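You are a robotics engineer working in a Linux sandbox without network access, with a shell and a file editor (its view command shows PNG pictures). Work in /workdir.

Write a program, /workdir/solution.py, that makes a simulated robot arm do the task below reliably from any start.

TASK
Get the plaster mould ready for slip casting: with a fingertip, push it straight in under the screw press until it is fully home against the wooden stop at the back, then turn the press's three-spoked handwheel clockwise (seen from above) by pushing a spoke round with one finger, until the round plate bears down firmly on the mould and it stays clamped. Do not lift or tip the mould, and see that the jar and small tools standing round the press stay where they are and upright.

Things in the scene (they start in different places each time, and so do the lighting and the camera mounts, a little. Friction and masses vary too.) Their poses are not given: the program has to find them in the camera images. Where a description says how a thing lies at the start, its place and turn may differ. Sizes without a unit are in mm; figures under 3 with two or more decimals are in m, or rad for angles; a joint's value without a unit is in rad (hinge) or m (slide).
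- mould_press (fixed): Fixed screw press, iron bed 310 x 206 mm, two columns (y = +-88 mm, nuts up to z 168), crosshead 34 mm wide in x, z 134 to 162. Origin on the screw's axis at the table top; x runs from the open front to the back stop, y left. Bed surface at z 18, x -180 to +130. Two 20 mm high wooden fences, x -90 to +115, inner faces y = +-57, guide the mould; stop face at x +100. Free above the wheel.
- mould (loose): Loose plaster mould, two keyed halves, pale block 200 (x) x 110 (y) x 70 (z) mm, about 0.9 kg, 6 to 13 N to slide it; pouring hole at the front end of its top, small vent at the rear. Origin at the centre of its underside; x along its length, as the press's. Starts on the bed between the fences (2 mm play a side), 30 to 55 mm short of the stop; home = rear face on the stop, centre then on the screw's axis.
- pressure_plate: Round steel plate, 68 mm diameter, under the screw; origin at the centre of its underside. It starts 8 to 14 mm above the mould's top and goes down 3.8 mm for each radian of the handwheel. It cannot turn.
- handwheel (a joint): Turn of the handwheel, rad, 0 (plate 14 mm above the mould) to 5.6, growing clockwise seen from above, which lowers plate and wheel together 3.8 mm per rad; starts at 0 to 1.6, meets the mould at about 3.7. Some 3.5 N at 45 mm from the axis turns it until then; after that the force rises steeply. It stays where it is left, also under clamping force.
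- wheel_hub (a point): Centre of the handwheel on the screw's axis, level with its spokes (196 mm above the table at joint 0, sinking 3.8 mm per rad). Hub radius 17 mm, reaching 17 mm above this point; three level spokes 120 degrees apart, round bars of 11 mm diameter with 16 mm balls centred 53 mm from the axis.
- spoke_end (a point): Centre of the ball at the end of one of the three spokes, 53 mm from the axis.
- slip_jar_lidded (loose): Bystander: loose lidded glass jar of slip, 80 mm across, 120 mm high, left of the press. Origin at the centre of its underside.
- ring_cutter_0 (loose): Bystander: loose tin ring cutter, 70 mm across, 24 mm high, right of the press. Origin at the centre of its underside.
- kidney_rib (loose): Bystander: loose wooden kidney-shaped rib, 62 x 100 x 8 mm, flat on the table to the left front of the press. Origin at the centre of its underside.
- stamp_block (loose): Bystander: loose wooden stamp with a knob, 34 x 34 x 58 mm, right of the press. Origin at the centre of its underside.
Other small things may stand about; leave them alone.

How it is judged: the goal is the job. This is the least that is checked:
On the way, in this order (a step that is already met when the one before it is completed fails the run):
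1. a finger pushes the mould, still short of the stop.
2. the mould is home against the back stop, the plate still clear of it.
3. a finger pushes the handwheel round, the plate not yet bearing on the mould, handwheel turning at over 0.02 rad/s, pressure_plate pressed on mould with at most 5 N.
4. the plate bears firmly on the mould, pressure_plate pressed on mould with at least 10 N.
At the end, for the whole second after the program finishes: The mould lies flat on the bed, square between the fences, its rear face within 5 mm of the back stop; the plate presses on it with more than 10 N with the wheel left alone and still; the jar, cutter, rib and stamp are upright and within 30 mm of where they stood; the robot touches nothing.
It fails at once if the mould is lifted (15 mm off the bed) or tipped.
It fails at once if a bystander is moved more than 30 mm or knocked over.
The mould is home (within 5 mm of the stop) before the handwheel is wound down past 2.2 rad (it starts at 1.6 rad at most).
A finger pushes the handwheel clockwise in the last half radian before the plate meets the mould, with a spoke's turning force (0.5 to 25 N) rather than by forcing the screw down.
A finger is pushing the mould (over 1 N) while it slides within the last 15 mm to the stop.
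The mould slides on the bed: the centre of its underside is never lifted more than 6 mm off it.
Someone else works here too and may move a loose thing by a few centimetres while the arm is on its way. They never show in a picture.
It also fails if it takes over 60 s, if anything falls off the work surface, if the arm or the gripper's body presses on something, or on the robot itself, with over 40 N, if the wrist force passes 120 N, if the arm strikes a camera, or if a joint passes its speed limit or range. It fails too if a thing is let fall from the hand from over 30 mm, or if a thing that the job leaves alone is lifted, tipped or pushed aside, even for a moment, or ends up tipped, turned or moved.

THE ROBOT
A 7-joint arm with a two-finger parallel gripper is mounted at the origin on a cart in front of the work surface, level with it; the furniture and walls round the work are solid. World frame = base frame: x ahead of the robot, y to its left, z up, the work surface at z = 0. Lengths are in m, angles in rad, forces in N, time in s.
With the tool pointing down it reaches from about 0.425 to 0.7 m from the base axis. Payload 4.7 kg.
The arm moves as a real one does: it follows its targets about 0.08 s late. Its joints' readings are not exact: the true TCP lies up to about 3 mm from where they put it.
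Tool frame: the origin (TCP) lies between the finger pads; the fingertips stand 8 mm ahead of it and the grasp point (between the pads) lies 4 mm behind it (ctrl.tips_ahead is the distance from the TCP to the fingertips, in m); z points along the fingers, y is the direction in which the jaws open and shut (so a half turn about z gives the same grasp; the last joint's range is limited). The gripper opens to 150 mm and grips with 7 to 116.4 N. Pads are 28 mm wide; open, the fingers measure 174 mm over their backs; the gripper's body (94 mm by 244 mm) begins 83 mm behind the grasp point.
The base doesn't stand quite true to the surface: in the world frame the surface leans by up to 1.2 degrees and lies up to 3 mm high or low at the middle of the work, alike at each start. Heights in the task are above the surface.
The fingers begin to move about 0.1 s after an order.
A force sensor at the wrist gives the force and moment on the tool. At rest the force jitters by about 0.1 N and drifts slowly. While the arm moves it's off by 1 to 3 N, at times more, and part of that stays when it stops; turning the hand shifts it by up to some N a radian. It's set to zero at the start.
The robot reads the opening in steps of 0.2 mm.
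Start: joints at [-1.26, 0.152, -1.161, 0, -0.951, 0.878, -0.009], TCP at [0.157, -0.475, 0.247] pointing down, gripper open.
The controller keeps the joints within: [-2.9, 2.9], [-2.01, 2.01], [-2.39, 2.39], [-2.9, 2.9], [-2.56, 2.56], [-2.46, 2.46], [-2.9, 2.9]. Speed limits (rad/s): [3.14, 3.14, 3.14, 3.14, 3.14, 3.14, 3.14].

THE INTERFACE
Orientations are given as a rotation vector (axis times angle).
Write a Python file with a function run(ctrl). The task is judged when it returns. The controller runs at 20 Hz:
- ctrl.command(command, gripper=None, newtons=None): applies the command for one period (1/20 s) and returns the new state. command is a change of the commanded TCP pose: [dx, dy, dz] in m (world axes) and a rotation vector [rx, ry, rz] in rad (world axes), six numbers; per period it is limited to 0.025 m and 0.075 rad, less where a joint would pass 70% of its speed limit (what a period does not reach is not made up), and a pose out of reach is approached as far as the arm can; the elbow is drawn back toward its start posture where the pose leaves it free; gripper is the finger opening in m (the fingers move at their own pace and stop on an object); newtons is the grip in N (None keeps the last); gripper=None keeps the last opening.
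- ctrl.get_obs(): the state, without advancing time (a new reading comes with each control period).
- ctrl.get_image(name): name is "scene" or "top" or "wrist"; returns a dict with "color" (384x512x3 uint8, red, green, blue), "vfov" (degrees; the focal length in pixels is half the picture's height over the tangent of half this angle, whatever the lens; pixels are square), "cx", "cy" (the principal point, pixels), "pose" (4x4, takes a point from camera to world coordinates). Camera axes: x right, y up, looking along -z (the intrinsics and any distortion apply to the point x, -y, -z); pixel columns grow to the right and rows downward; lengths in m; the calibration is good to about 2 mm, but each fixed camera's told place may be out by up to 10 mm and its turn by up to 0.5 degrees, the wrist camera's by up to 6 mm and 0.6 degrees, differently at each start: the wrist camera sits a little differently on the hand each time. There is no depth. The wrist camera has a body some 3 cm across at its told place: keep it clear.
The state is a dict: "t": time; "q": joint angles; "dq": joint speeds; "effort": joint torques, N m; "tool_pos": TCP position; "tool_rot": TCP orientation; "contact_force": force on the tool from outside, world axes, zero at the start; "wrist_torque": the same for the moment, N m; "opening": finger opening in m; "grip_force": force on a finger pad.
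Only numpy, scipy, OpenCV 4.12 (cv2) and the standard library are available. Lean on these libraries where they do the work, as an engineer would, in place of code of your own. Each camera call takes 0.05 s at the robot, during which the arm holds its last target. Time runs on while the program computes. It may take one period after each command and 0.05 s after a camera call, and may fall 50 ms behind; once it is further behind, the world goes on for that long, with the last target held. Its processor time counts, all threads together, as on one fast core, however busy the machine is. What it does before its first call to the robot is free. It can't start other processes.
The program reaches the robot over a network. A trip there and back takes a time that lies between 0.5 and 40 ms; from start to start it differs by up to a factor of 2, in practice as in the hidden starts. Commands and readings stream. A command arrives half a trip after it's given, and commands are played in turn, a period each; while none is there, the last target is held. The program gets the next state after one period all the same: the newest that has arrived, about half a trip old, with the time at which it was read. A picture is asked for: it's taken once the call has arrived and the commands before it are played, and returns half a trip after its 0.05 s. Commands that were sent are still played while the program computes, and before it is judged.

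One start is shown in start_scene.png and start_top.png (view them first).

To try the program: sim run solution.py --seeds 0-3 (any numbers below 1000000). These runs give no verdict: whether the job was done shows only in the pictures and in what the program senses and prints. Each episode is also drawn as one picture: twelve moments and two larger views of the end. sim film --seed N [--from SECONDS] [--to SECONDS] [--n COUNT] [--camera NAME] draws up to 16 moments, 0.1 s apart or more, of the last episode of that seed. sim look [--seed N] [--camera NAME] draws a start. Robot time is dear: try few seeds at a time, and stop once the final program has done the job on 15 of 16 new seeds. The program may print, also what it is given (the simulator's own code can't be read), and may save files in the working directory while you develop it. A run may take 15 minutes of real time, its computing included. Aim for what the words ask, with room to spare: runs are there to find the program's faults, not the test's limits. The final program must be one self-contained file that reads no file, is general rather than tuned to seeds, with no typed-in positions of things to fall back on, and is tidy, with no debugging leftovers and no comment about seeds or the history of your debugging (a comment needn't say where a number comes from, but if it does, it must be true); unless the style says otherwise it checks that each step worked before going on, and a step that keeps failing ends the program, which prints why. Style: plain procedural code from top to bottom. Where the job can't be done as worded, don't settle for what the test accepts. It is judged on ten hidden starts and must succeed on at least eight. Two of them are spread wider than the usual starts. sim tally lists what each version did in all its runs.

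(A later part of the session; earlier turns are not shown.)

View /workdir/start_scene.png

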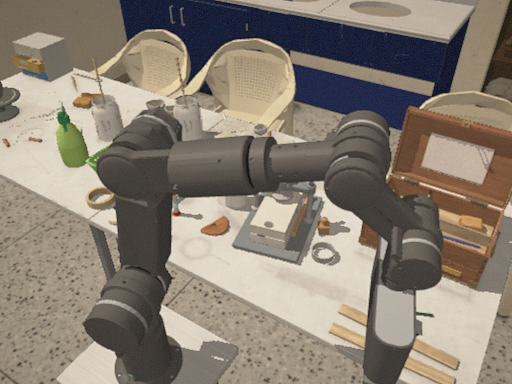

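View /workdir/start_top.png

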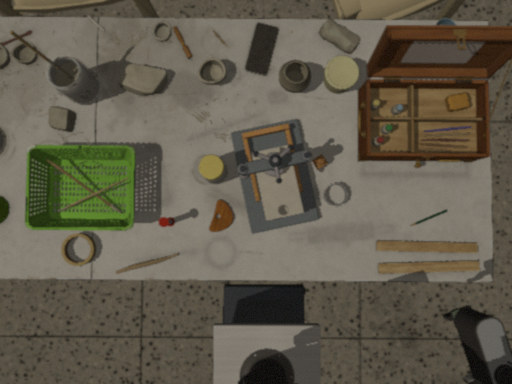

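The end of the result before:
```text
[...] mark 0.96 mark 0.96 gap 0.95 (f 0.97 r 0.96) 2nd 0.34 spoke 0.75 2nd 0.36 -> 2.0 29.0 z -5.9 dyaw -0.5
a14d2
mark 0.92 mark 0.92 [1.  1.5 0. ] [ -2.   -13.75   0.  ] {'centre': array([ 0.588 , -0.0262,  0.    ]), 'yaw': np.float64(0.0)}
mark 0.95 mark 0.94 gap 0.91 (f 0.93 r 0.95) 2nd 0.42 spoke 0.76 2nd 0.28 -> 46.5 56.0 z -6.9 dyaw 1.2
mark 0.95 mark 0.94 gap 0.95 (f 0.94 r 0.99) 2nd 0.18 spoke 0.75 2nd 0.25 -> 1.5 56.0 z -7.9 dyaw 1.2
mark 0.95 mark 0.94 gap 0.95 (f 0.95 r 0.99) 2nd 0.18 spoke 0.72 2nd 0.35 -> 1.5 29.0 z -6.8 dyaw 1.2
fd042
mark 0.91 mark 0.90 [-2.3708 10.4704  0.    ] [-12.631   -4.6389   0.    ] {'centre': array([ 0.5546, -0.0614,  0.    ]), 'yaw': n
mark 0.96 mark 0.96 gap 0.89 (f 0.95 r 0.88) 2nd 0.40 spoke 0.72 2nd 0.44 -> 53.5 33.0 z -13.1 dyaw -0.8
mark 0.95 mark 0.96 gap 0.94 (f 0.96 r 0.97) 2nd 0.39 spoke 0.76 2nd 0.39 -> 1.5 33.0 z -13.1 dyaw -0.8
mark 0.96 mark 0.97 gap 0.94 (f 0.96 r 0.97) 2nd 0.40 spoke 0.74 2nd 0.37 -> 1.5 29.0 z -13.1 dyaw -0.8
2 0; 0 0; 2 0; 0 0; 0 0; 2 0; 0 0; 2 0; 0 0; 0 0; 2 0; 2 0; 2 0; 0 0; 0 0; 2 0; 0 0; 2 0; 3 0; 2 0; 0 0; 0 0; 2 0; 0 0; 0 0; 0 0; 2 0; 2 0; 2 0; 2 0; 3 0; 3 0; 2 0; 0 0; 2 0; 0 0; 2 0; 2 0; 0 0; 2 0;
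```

```bash
cd /workdir; sim run solution.py --seeds 1001; sim run solution.py --seeds 2001-2004
```

```text
seed 1001: ran (45.33 s, 0.12 s of it while the program computed)
  peaks (forces smoothed over 0.04 s; joint_speed as a share of its limit): {'wrist_N': 29.72, 'joint_speed': 0.49}
  printed:
    the mould is 55.5 mm from the stop
    the mould stopped the finger -0.0 mm before the expected place
    the mould is home (seen 2.0 mm from the stop)
    wheel turned 3.50 rad and resisted with 13.2 N; it stands +0.07 rad from where the finger left it; the mould is 2.0 mm from the stop
    done: the mould is home and clamped
seed 1001 drawn, picture: /workdir/pics/film_15_1001.png
1 run
seed 2001: ran (44.21 s, 0.2 s of it while the program computed)
  peaks (forces smoothed over 0.04 s; joint_speed as a share of its limit): {'wrist_N': 30.0, 'joint_speed': 0.48}
  printed:
    the mould is 46.0 mm from the stop
    the mould stopped the finger 0.4 mm before the expected place
    the mould is home (seen 2.0 mm from the stop)
    wheel turned 3.40 rad and resisted with 14.4 N; it stands +0.07 rad from where the finger left it; the mould is 1.5 mm from the stop
    done: the mould is home and clamped
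seed 2002: ran (42.25 s, 0.13 s of it while the program computed)
  peaks (forces smoothed over 0.04 s; joint_speed as a share of its limit): {'wrist_N': 29.76, 'joint_speed': 0.47}
  printed:
    the mould is 39.5 mm from the stop
    the mould stopped the finger 0.2 mm before the expected place
    the mould is home (seen 1.5 mm from the stop)
    wheel turned 2.31 rad and resisted with 13.4 N; it stands +0.08 rad from where the finger left it; the mould is 1.5 mm from the stop
    done: the mould is home and clamped
seed 2003: ran (43.78 s, 0.17 s of it while the program computed)
  peaks (forces smoothed over 0.04 s; joint_speed as a share of its limit): {'wrist_N': 28.4, 'joint_speed': 0.48}
  printed:
    the mould is 32.0 mm from the stop
    the mould stopped the finger 0.5 mm before the expected place
    the mould is home (seen 1.0 mm from the stop)
    wheel turned 3.31 rad and resisted with 14.2 N; it stands +0.07 rad from where the finger left it; the mould is 1.0 mm from the stop
    done: the mould is home and clamped
seed 2004: ran (45.18 s, 0.11 s of it while the program computed)
  peaks (forces smoothed over 0.04 s; joint_speed as a share of its limit): {'wrist_N': 28.11, 'joint_speed': 0.47}
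  printed:
    the mould is 42.5 mm from the stop
    the mould stopped the finger 0.8 mm before the expected place
    the mould is home (seen 1.0 mm from the stop)
    wheel turned 3.46 rad and resisted with 13.1 N; it stands +0.08 rad from where the finger left it; the mould is 1.5 mm from the stop
    done: the mould is home and clamped
seed 2001 drawn, picture: /workdir/pics/film_19_2001.png
seed 2002 drawn, picture: /workdir/pics/film_19_2002.png
seed 2003 drawn, picture: /workdir/pics/film_19_2003.png
seed 2004 drawn, picture: /workdir/pics/film_19_2004.png
4 run
```

View /workdir/pics/film_19_2004.png

```bash
cd /workdir; sim run solution.py --seeds 2005-2010
```

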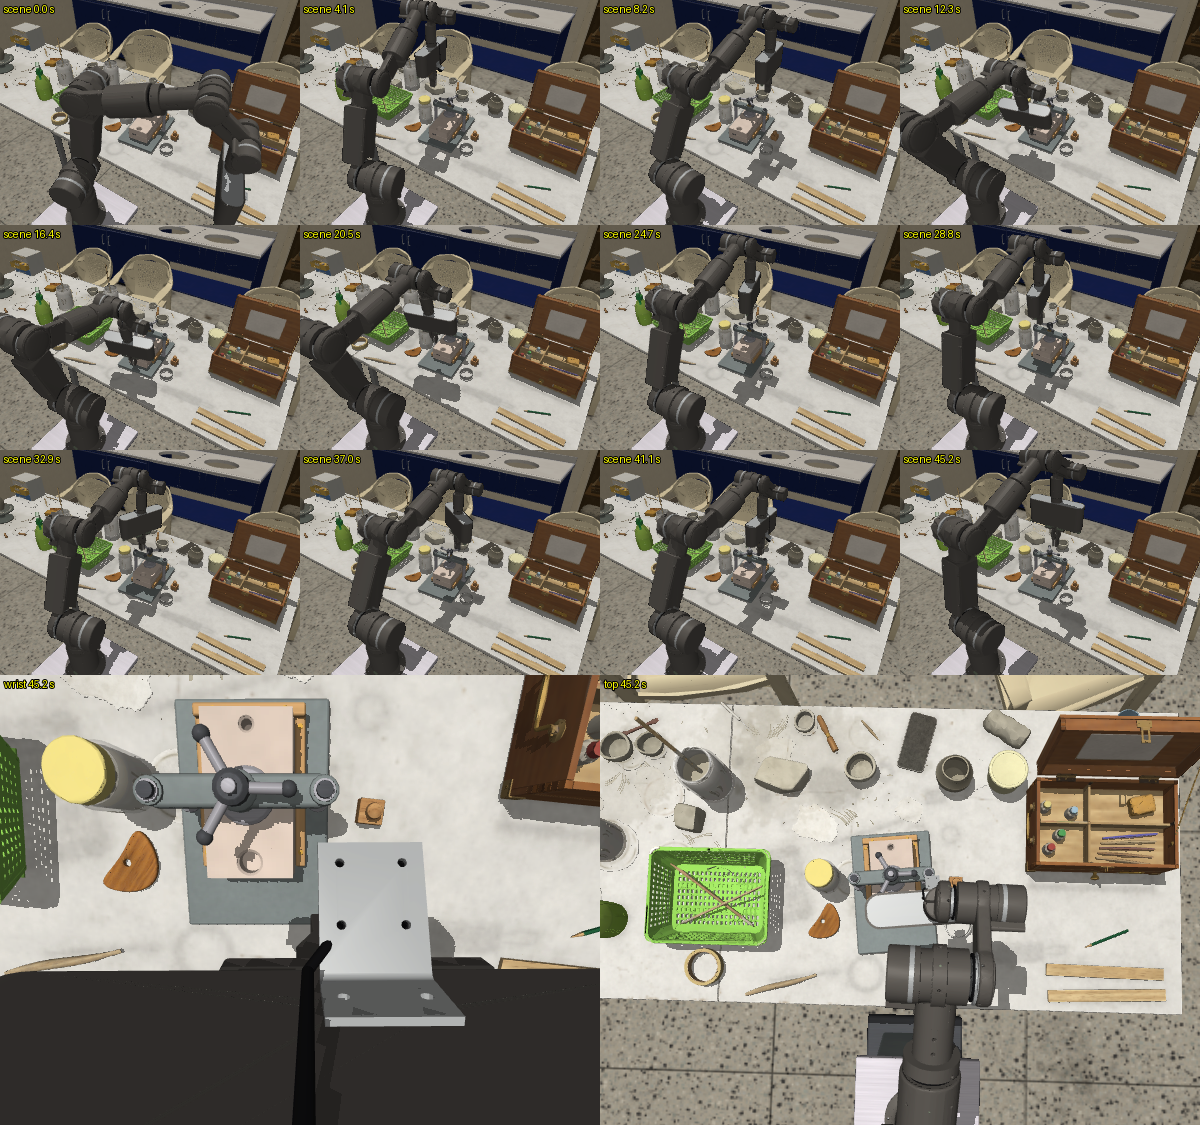

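```text
seed 2005: ran (45.43 s, 0.42 s of it while the program computed)
  peaks (forces smoothed over 0.04 s; joint_speed as a share of its limit): {'wrist_N': 31.07, 'joint_speed': 0.49}
  printed:
    the mould is 56.0 mm from the stop
    the mould stopped the finger 1.0 mm before the expected place
    the mould is home (seen 1.5 mm from the stop)
    wheel turned 3.76 rad and resisted with 13.2 N; it stands +0.06 rad from where the finger left it; the mould is 1.5 mm from the stop
    done: the mould is home and clamped
seed 2006: ran (41.51 s, 0.17 s of it while the program computed)
  peaks (forces smoothed over 0.04 s; joint_speed as a share of its limit): {'wrist_N': 29.95, 'joint_speed': 0.47}
  printed:
    the mould is 49.5 mm from the stop
    the mould stopped the finger 1.0 mm before the expected place
    the mould is home (seen 2.0 mm from the stop)
    wheel turned 2.24 rad and resisted with 12.3 N; it stands +0.08 rad from where the finger left it; the mould is 2.0 mm from the stop
    done: the mould is home and clamped
seed 2007: ran (42.76 s, 0.15 s of it while the program computed)
  peaks (forces smoothed over 0.04 s; joint_speed as a share of its limit): {'wrist_N': 28.52, 'joint_speed': 0.52}
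  printed:
    the mould is 49.5 mm from the stop
    the mould stopped the finger 1.1 mm before the expected place
    the mould is home (seen 1.0 mm from the stop)
    wheel turned 2.64 rad and resisted with 13.8 N; it stands +0.04 rad from where the finger left it; the mould is 1.0 mm from the stop
    done: the mould is home and clamped
seed 2008: ran (45.48 s, 0.27 s of it while the program computed)
  peaks (forces smoothed over 0.04 s; joint_speed as a share of its limit): {'wrist_N': 28.6, 'joint_speed': 0.48}
  printed:
    the mould is 50.5 mm from the stop
    the mould stopped the finger -0.8 mm before the expected place
    the mould is home (seen 1.5 mm from the stop)
    wheel turned 3.65 rad and resisted with 12.6 N; it stands +0.06 rad from where the finger left it; the mould is 1.5 mm from the stop
    done: the mould is home and clamped
seed 2009: ran (42.35 s, 0.08 s of it while the program computed)
  peaks (forces smoothed over 0.04 s; joint_speed as a share of its limit): {'wrist_N': 30.41, 'joint_speed': 0.53}
  printed:
    the mould is 49.5 mm from the stop
    the mould stopped the finger 0.3 mm before the expected place
    the mould is home (seen 2.5 mm from the stop)
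    wheel turned 2.56 rad and resisted with 14.9 N; it stands +0.05 rad from where the finger left it; the mould is 2.5 mm from the stop
    done: the mould is home and clamped
seed 2010: ran (44.45 s, 0.08 s of it while the program computed)
  peaks (forces smoothed over 0.04 s; joint_speed as a share of its limit): {'wrist_N': 27.38, 'joint_speed': 0.48}
  printed:
    the mould is 34.0 mm from the stop
    the mould stopped the finger -0.1 mm before the expected place
    the mould is home (seen -0.0 mm from the stop)
    wheel turned 3.43 rad and resisted with 14.6 N; it stands +0.05 rad from where the finger left it; the mould is -0.0 mm from the stop
    done: the mould is home and clamped
seed 2005 drawn, picture: /workdir/pics/film_25_2005.png
seed 2006 drawn, picture: /workdir/pics/film_25_2006.png
seed 2007 drawn, picture: /workdir/pics/film_25_2007.png
seed 2008 drawn, picture: /workdir/pics/film_25_2008.png
seed 2009 drawn, picture: /workdir/pics/film_25_2009.png
seed 2010 drawn, picture: /workdir/pics/film_25_2010.png
6 run
```

```bash
cd /workdir; sim run solution.py --seeds 2011-2016; sim tally; python3 -c "
import cv2,glob,numpy as np
T=[cv2.resize(cv2.imread(glob.glob(f'pics/film_*_{s}.png')[0])[675:975,0:450],None,fx=1,fy=1) for s in range(2001,2017)]
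cv2.imwrite('m.png',np.vstack([np.hstack(T[i:i+4]) for i in range(0,16,4)]))
T=[np.hstack([cv2.resize(cv2.imread(glob.glob(f'pics/film_*_{s}.png')[0])[y+70:y+190,x+80:x+200],None,fx=1.9,fy=1.9) for x,y in((0,0),(900,450))]) for s in range(2001,2017)]
cv2.imwrite('m2.png',np.vstack([np.hstack(T[i:i+4]) for i in range(0,16,4)]))"
```

View /workdir/m.png

View /workdir/m2.png

```text
seed 2011: ran (46.73 s, 0.17 s of it while the program computed)
  peaks (forces smoothed over 0.04 s; joint_speed as a share of its limit): {'wrist_N': 26.93, 'joint_speed': 0.47}
  printed:
    the mould is 40.5 mm from the stop
    the mould stopped the finger -0.0 mm before the expected place
    the mould is home (seen 1.5 mm from the stop)
    wheel turned 3.70 rad and resisted with 12.9 N; it stands +0.07 rad from where the finger left it; the mould is 2.0 mm from the stop
    done: the mould is home and clamped
seed 2012: ran (46.53 s, 0.21 s of it while the program computed)
  peaks (forces smoothed over 0.04 s; joint_speed as a share of its limit): {'wrist_N': 28.37, 'joint_speed': 0.47}
  printed:
    the mould is 35.5 mm from the stop
    the mould stopped the finger 0.1 mm before the expected place
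    the mould is home (seen 1.5 mm from the stop)
    wheel turned 3.62 rad and resisted with 12.8 N; it stands +0.06 rad from where the finger left it; the mould is 2.0 mm from the stop
    done: the mould is home and clamped
seed 2013: ran (40.68 s, 0.27 s of it while the program computed)
  peaks (forces smoothed over 0.04 s; joint_speed as a share of its limit): {'wrist_N': 30.31, 'joint_speed': 0.51}
  printed:
    the mould is 35.5 mm from the stop
    the mould stopped the finger -0.1 mm before the expected place
    the mould is home (seen 1.5 mm from the stop)
    wheel turned 2.30 rad and resisted with 13.4 N; it stands +0.06 rad from where the finger left it; the mould is 1.5 mm from the stop
    done: the mould is home and clamped
seed 2014: ran (42.31 s, 0.16 s of it while the program computed)
  peaks (forces smoothed over 0.04 s; joint_speed as a share of its limit): {'wrist_N': 29.89, 'joint_speed': 0.49}
  printed:
    the mould is 36.5 mm from the stop
    the mould stopped the finger 0.2 mm before the expected place
    the mould is home (seen 1.0 mm from the stop)
    wheel turned 2.66 rad and resisted with 12.8 N; it stands +0.08 rad from where the finger left it; the mould is 1.0 mm from the stop
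    done: the mould is home and clamped
seed 2015: ran (44.67 s, 0.18 s of it while the program computed)
  peaks (forces smoothed over 0.04 s; joint_speed as a share of its limit): {'wrist_N': 27.21, 'joint_speed': 0.56}
  printed:
    the mould is 52.5 mm from the stop
    the mould stopped the finger 0.9 mm before the expected place
    the mould is home (seen 1.5 mm from the stop)
    wheel turned 3.29 rad and resisted with 13.8 N; it stands +0.08 rad from where the finger left it; the mould is 1.5 mm from the stop
    done: the mould is home and clamped
seed 2016: ran (44.61 s, 0.14 s of it while the program computed)
  peaks (forces smoothed over 0.04 s; joint_speed as a share of its limit): {'wrist_N': 28.03, 'joint_speed': 0.51}
  printed:
    the mould is 39.5 mm from the stop
    the mould stopped the finger 0.6 mm before the expected place
    the mould is home (seen 2.0 mm from the stop)
    wheel turned 3.18 rad and resisted with 14.5 N; it stands +0.04 rad from where the finger left it; the mould is 2.5 mm from the stop
    done: the mould is home and clamped
seed 2011 drawn, picture: /workdir/pics/film_31_2011.png
seed 2012 drawn, picture: /workdir/pics/film_31_2012.png
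seed 2013 drawn, picture: /workdir/pics/film_31_2013.png
seed 2014 drawn, picture: /workdir/pics/film_31_2014.png
seed 2015 drawn, picture: /workdir/pics/film_31_2015.png
seed 2016 drawn, picture: /workdir/pics/film_31_2016.png
6 run
version 1, probe.py: 1 runs, on seeds 1; peak wrist force 0 N, highest fall 0 mm, largest shift of a thing to be left alone 0 mm
version 2, probe.py: 1 runs, on seeds 1; peak wrist force 4 N, highest fall 0 mm, largest shift of a thing to be left alone 0 mm
version 3, dev.py: 2 runs, on seeds 1,11; peak wrist force 30 N, highest fall 0 mm, largest shift of a thing to be left alone 0 mm
version 4, dev.py: 3 runs, on seeds 20,23,32; peak wrist force 30 N, highest fall 0 mm, largest shift of a thing to be left alone 0 mm
version 5, dev.py: 1 runs, on seeds 32; peak wrist force 28 N, highest fall 0 mm, largest shift of a thing to be left alone 0 mm
version 6, solution.py: 4 runs, on seeds 1001-1004; peak wrist force 30 N, highest fall 0 mm, largest shift of a thing to be left alone 0 mm
version 7, dev.py: 2 runs, on seeds 1001,1004; peak wrist force 30 N, highest fall 0 mm, largest shift of a thing to be left alone 0 mm
version 8, solution.py as it stands: 17 runs, on seeds 1001,2001-2016; peak wrist force 31 N, highest fall 0 mm, largest shift of a thing to be left alone 0 mm
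```

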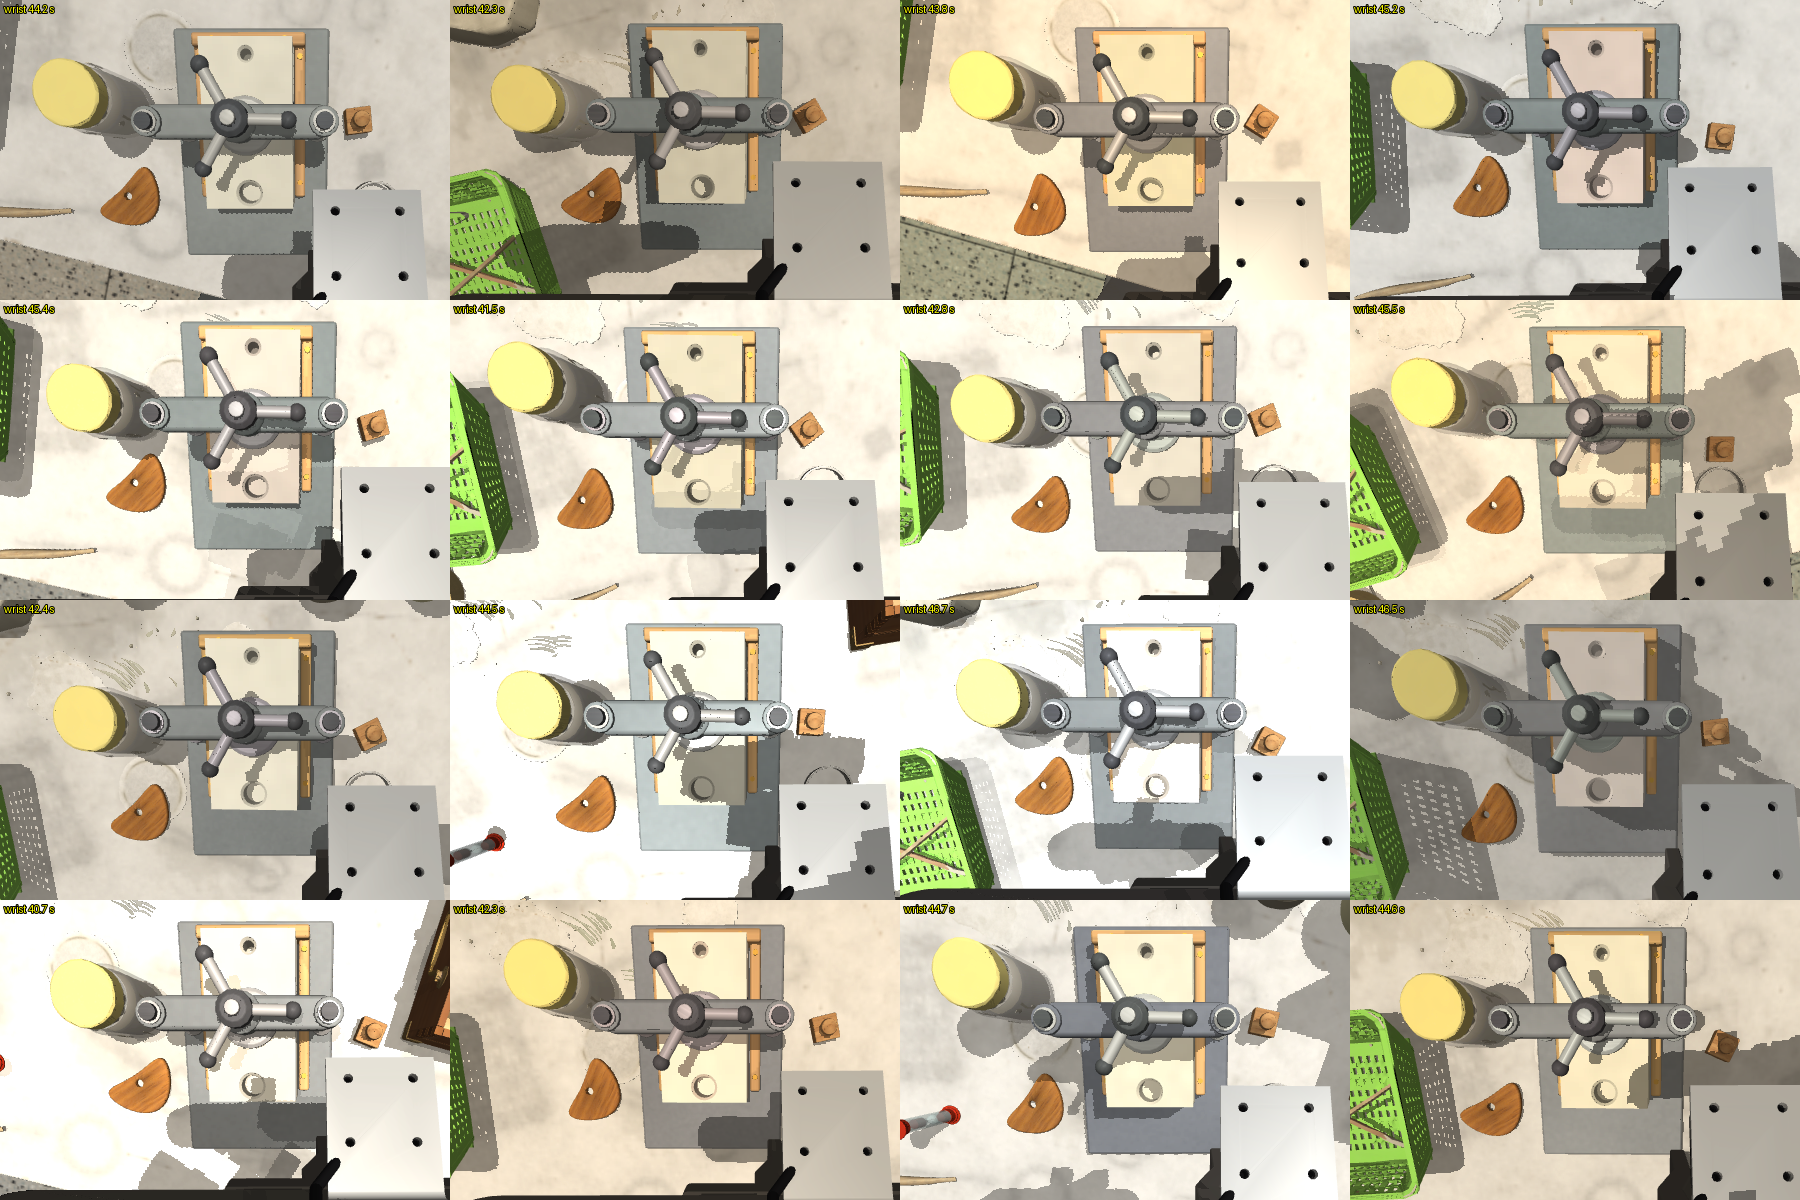

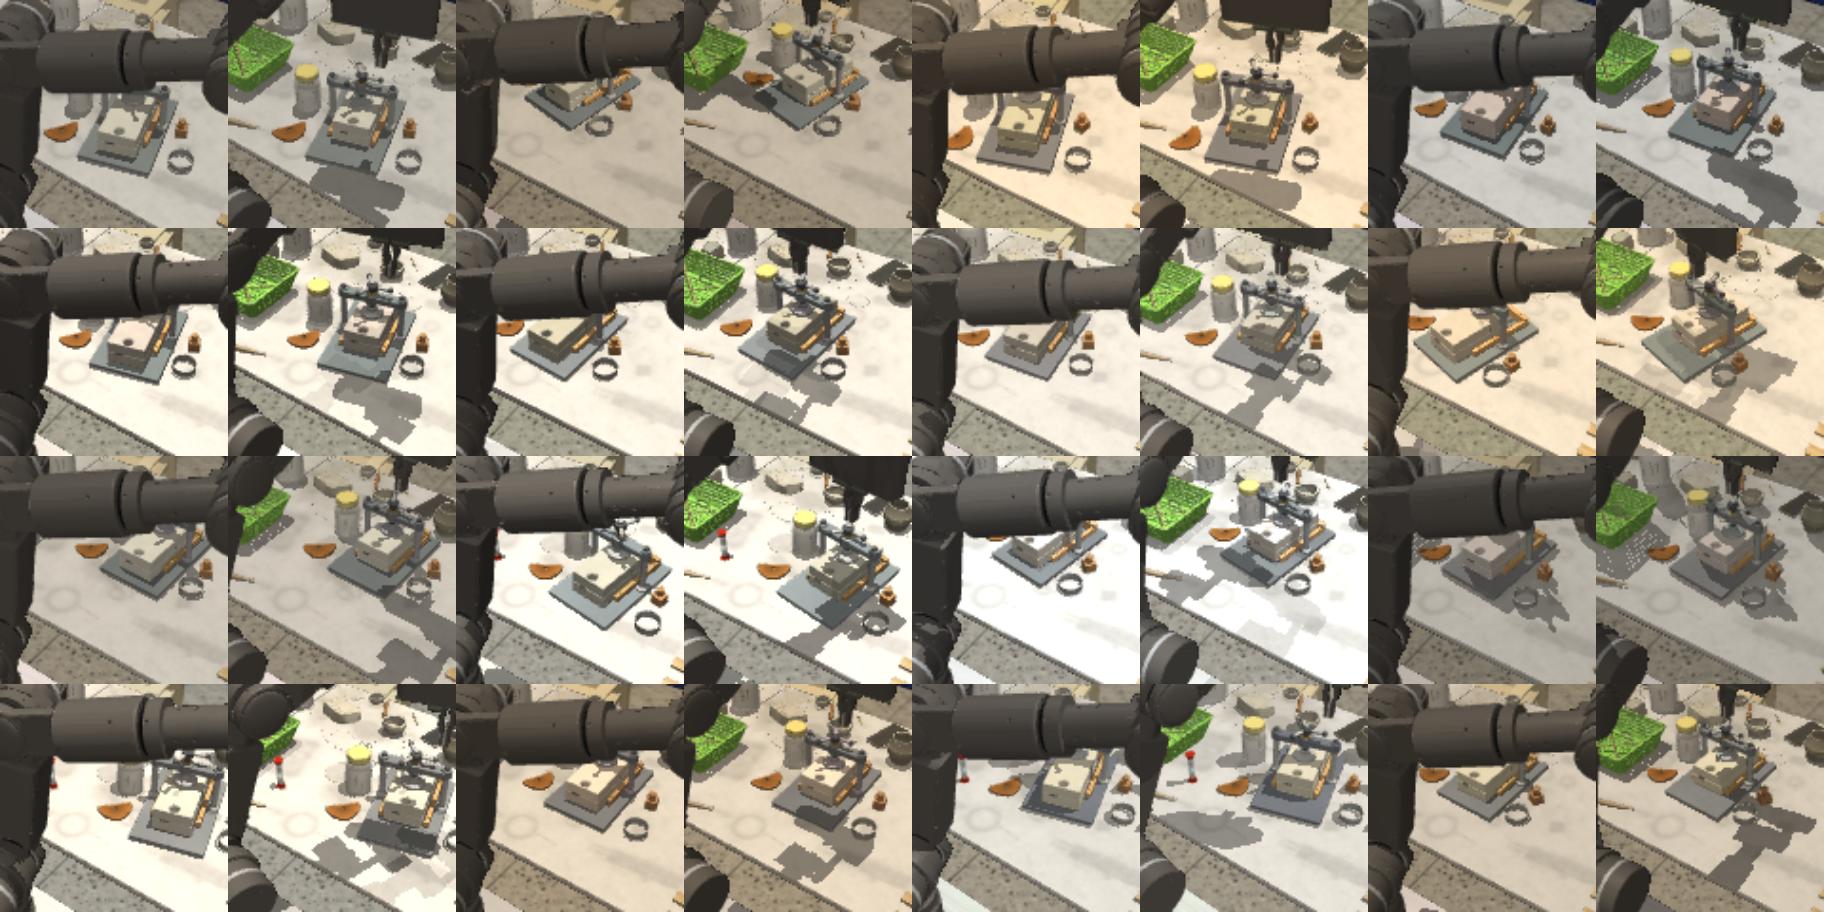

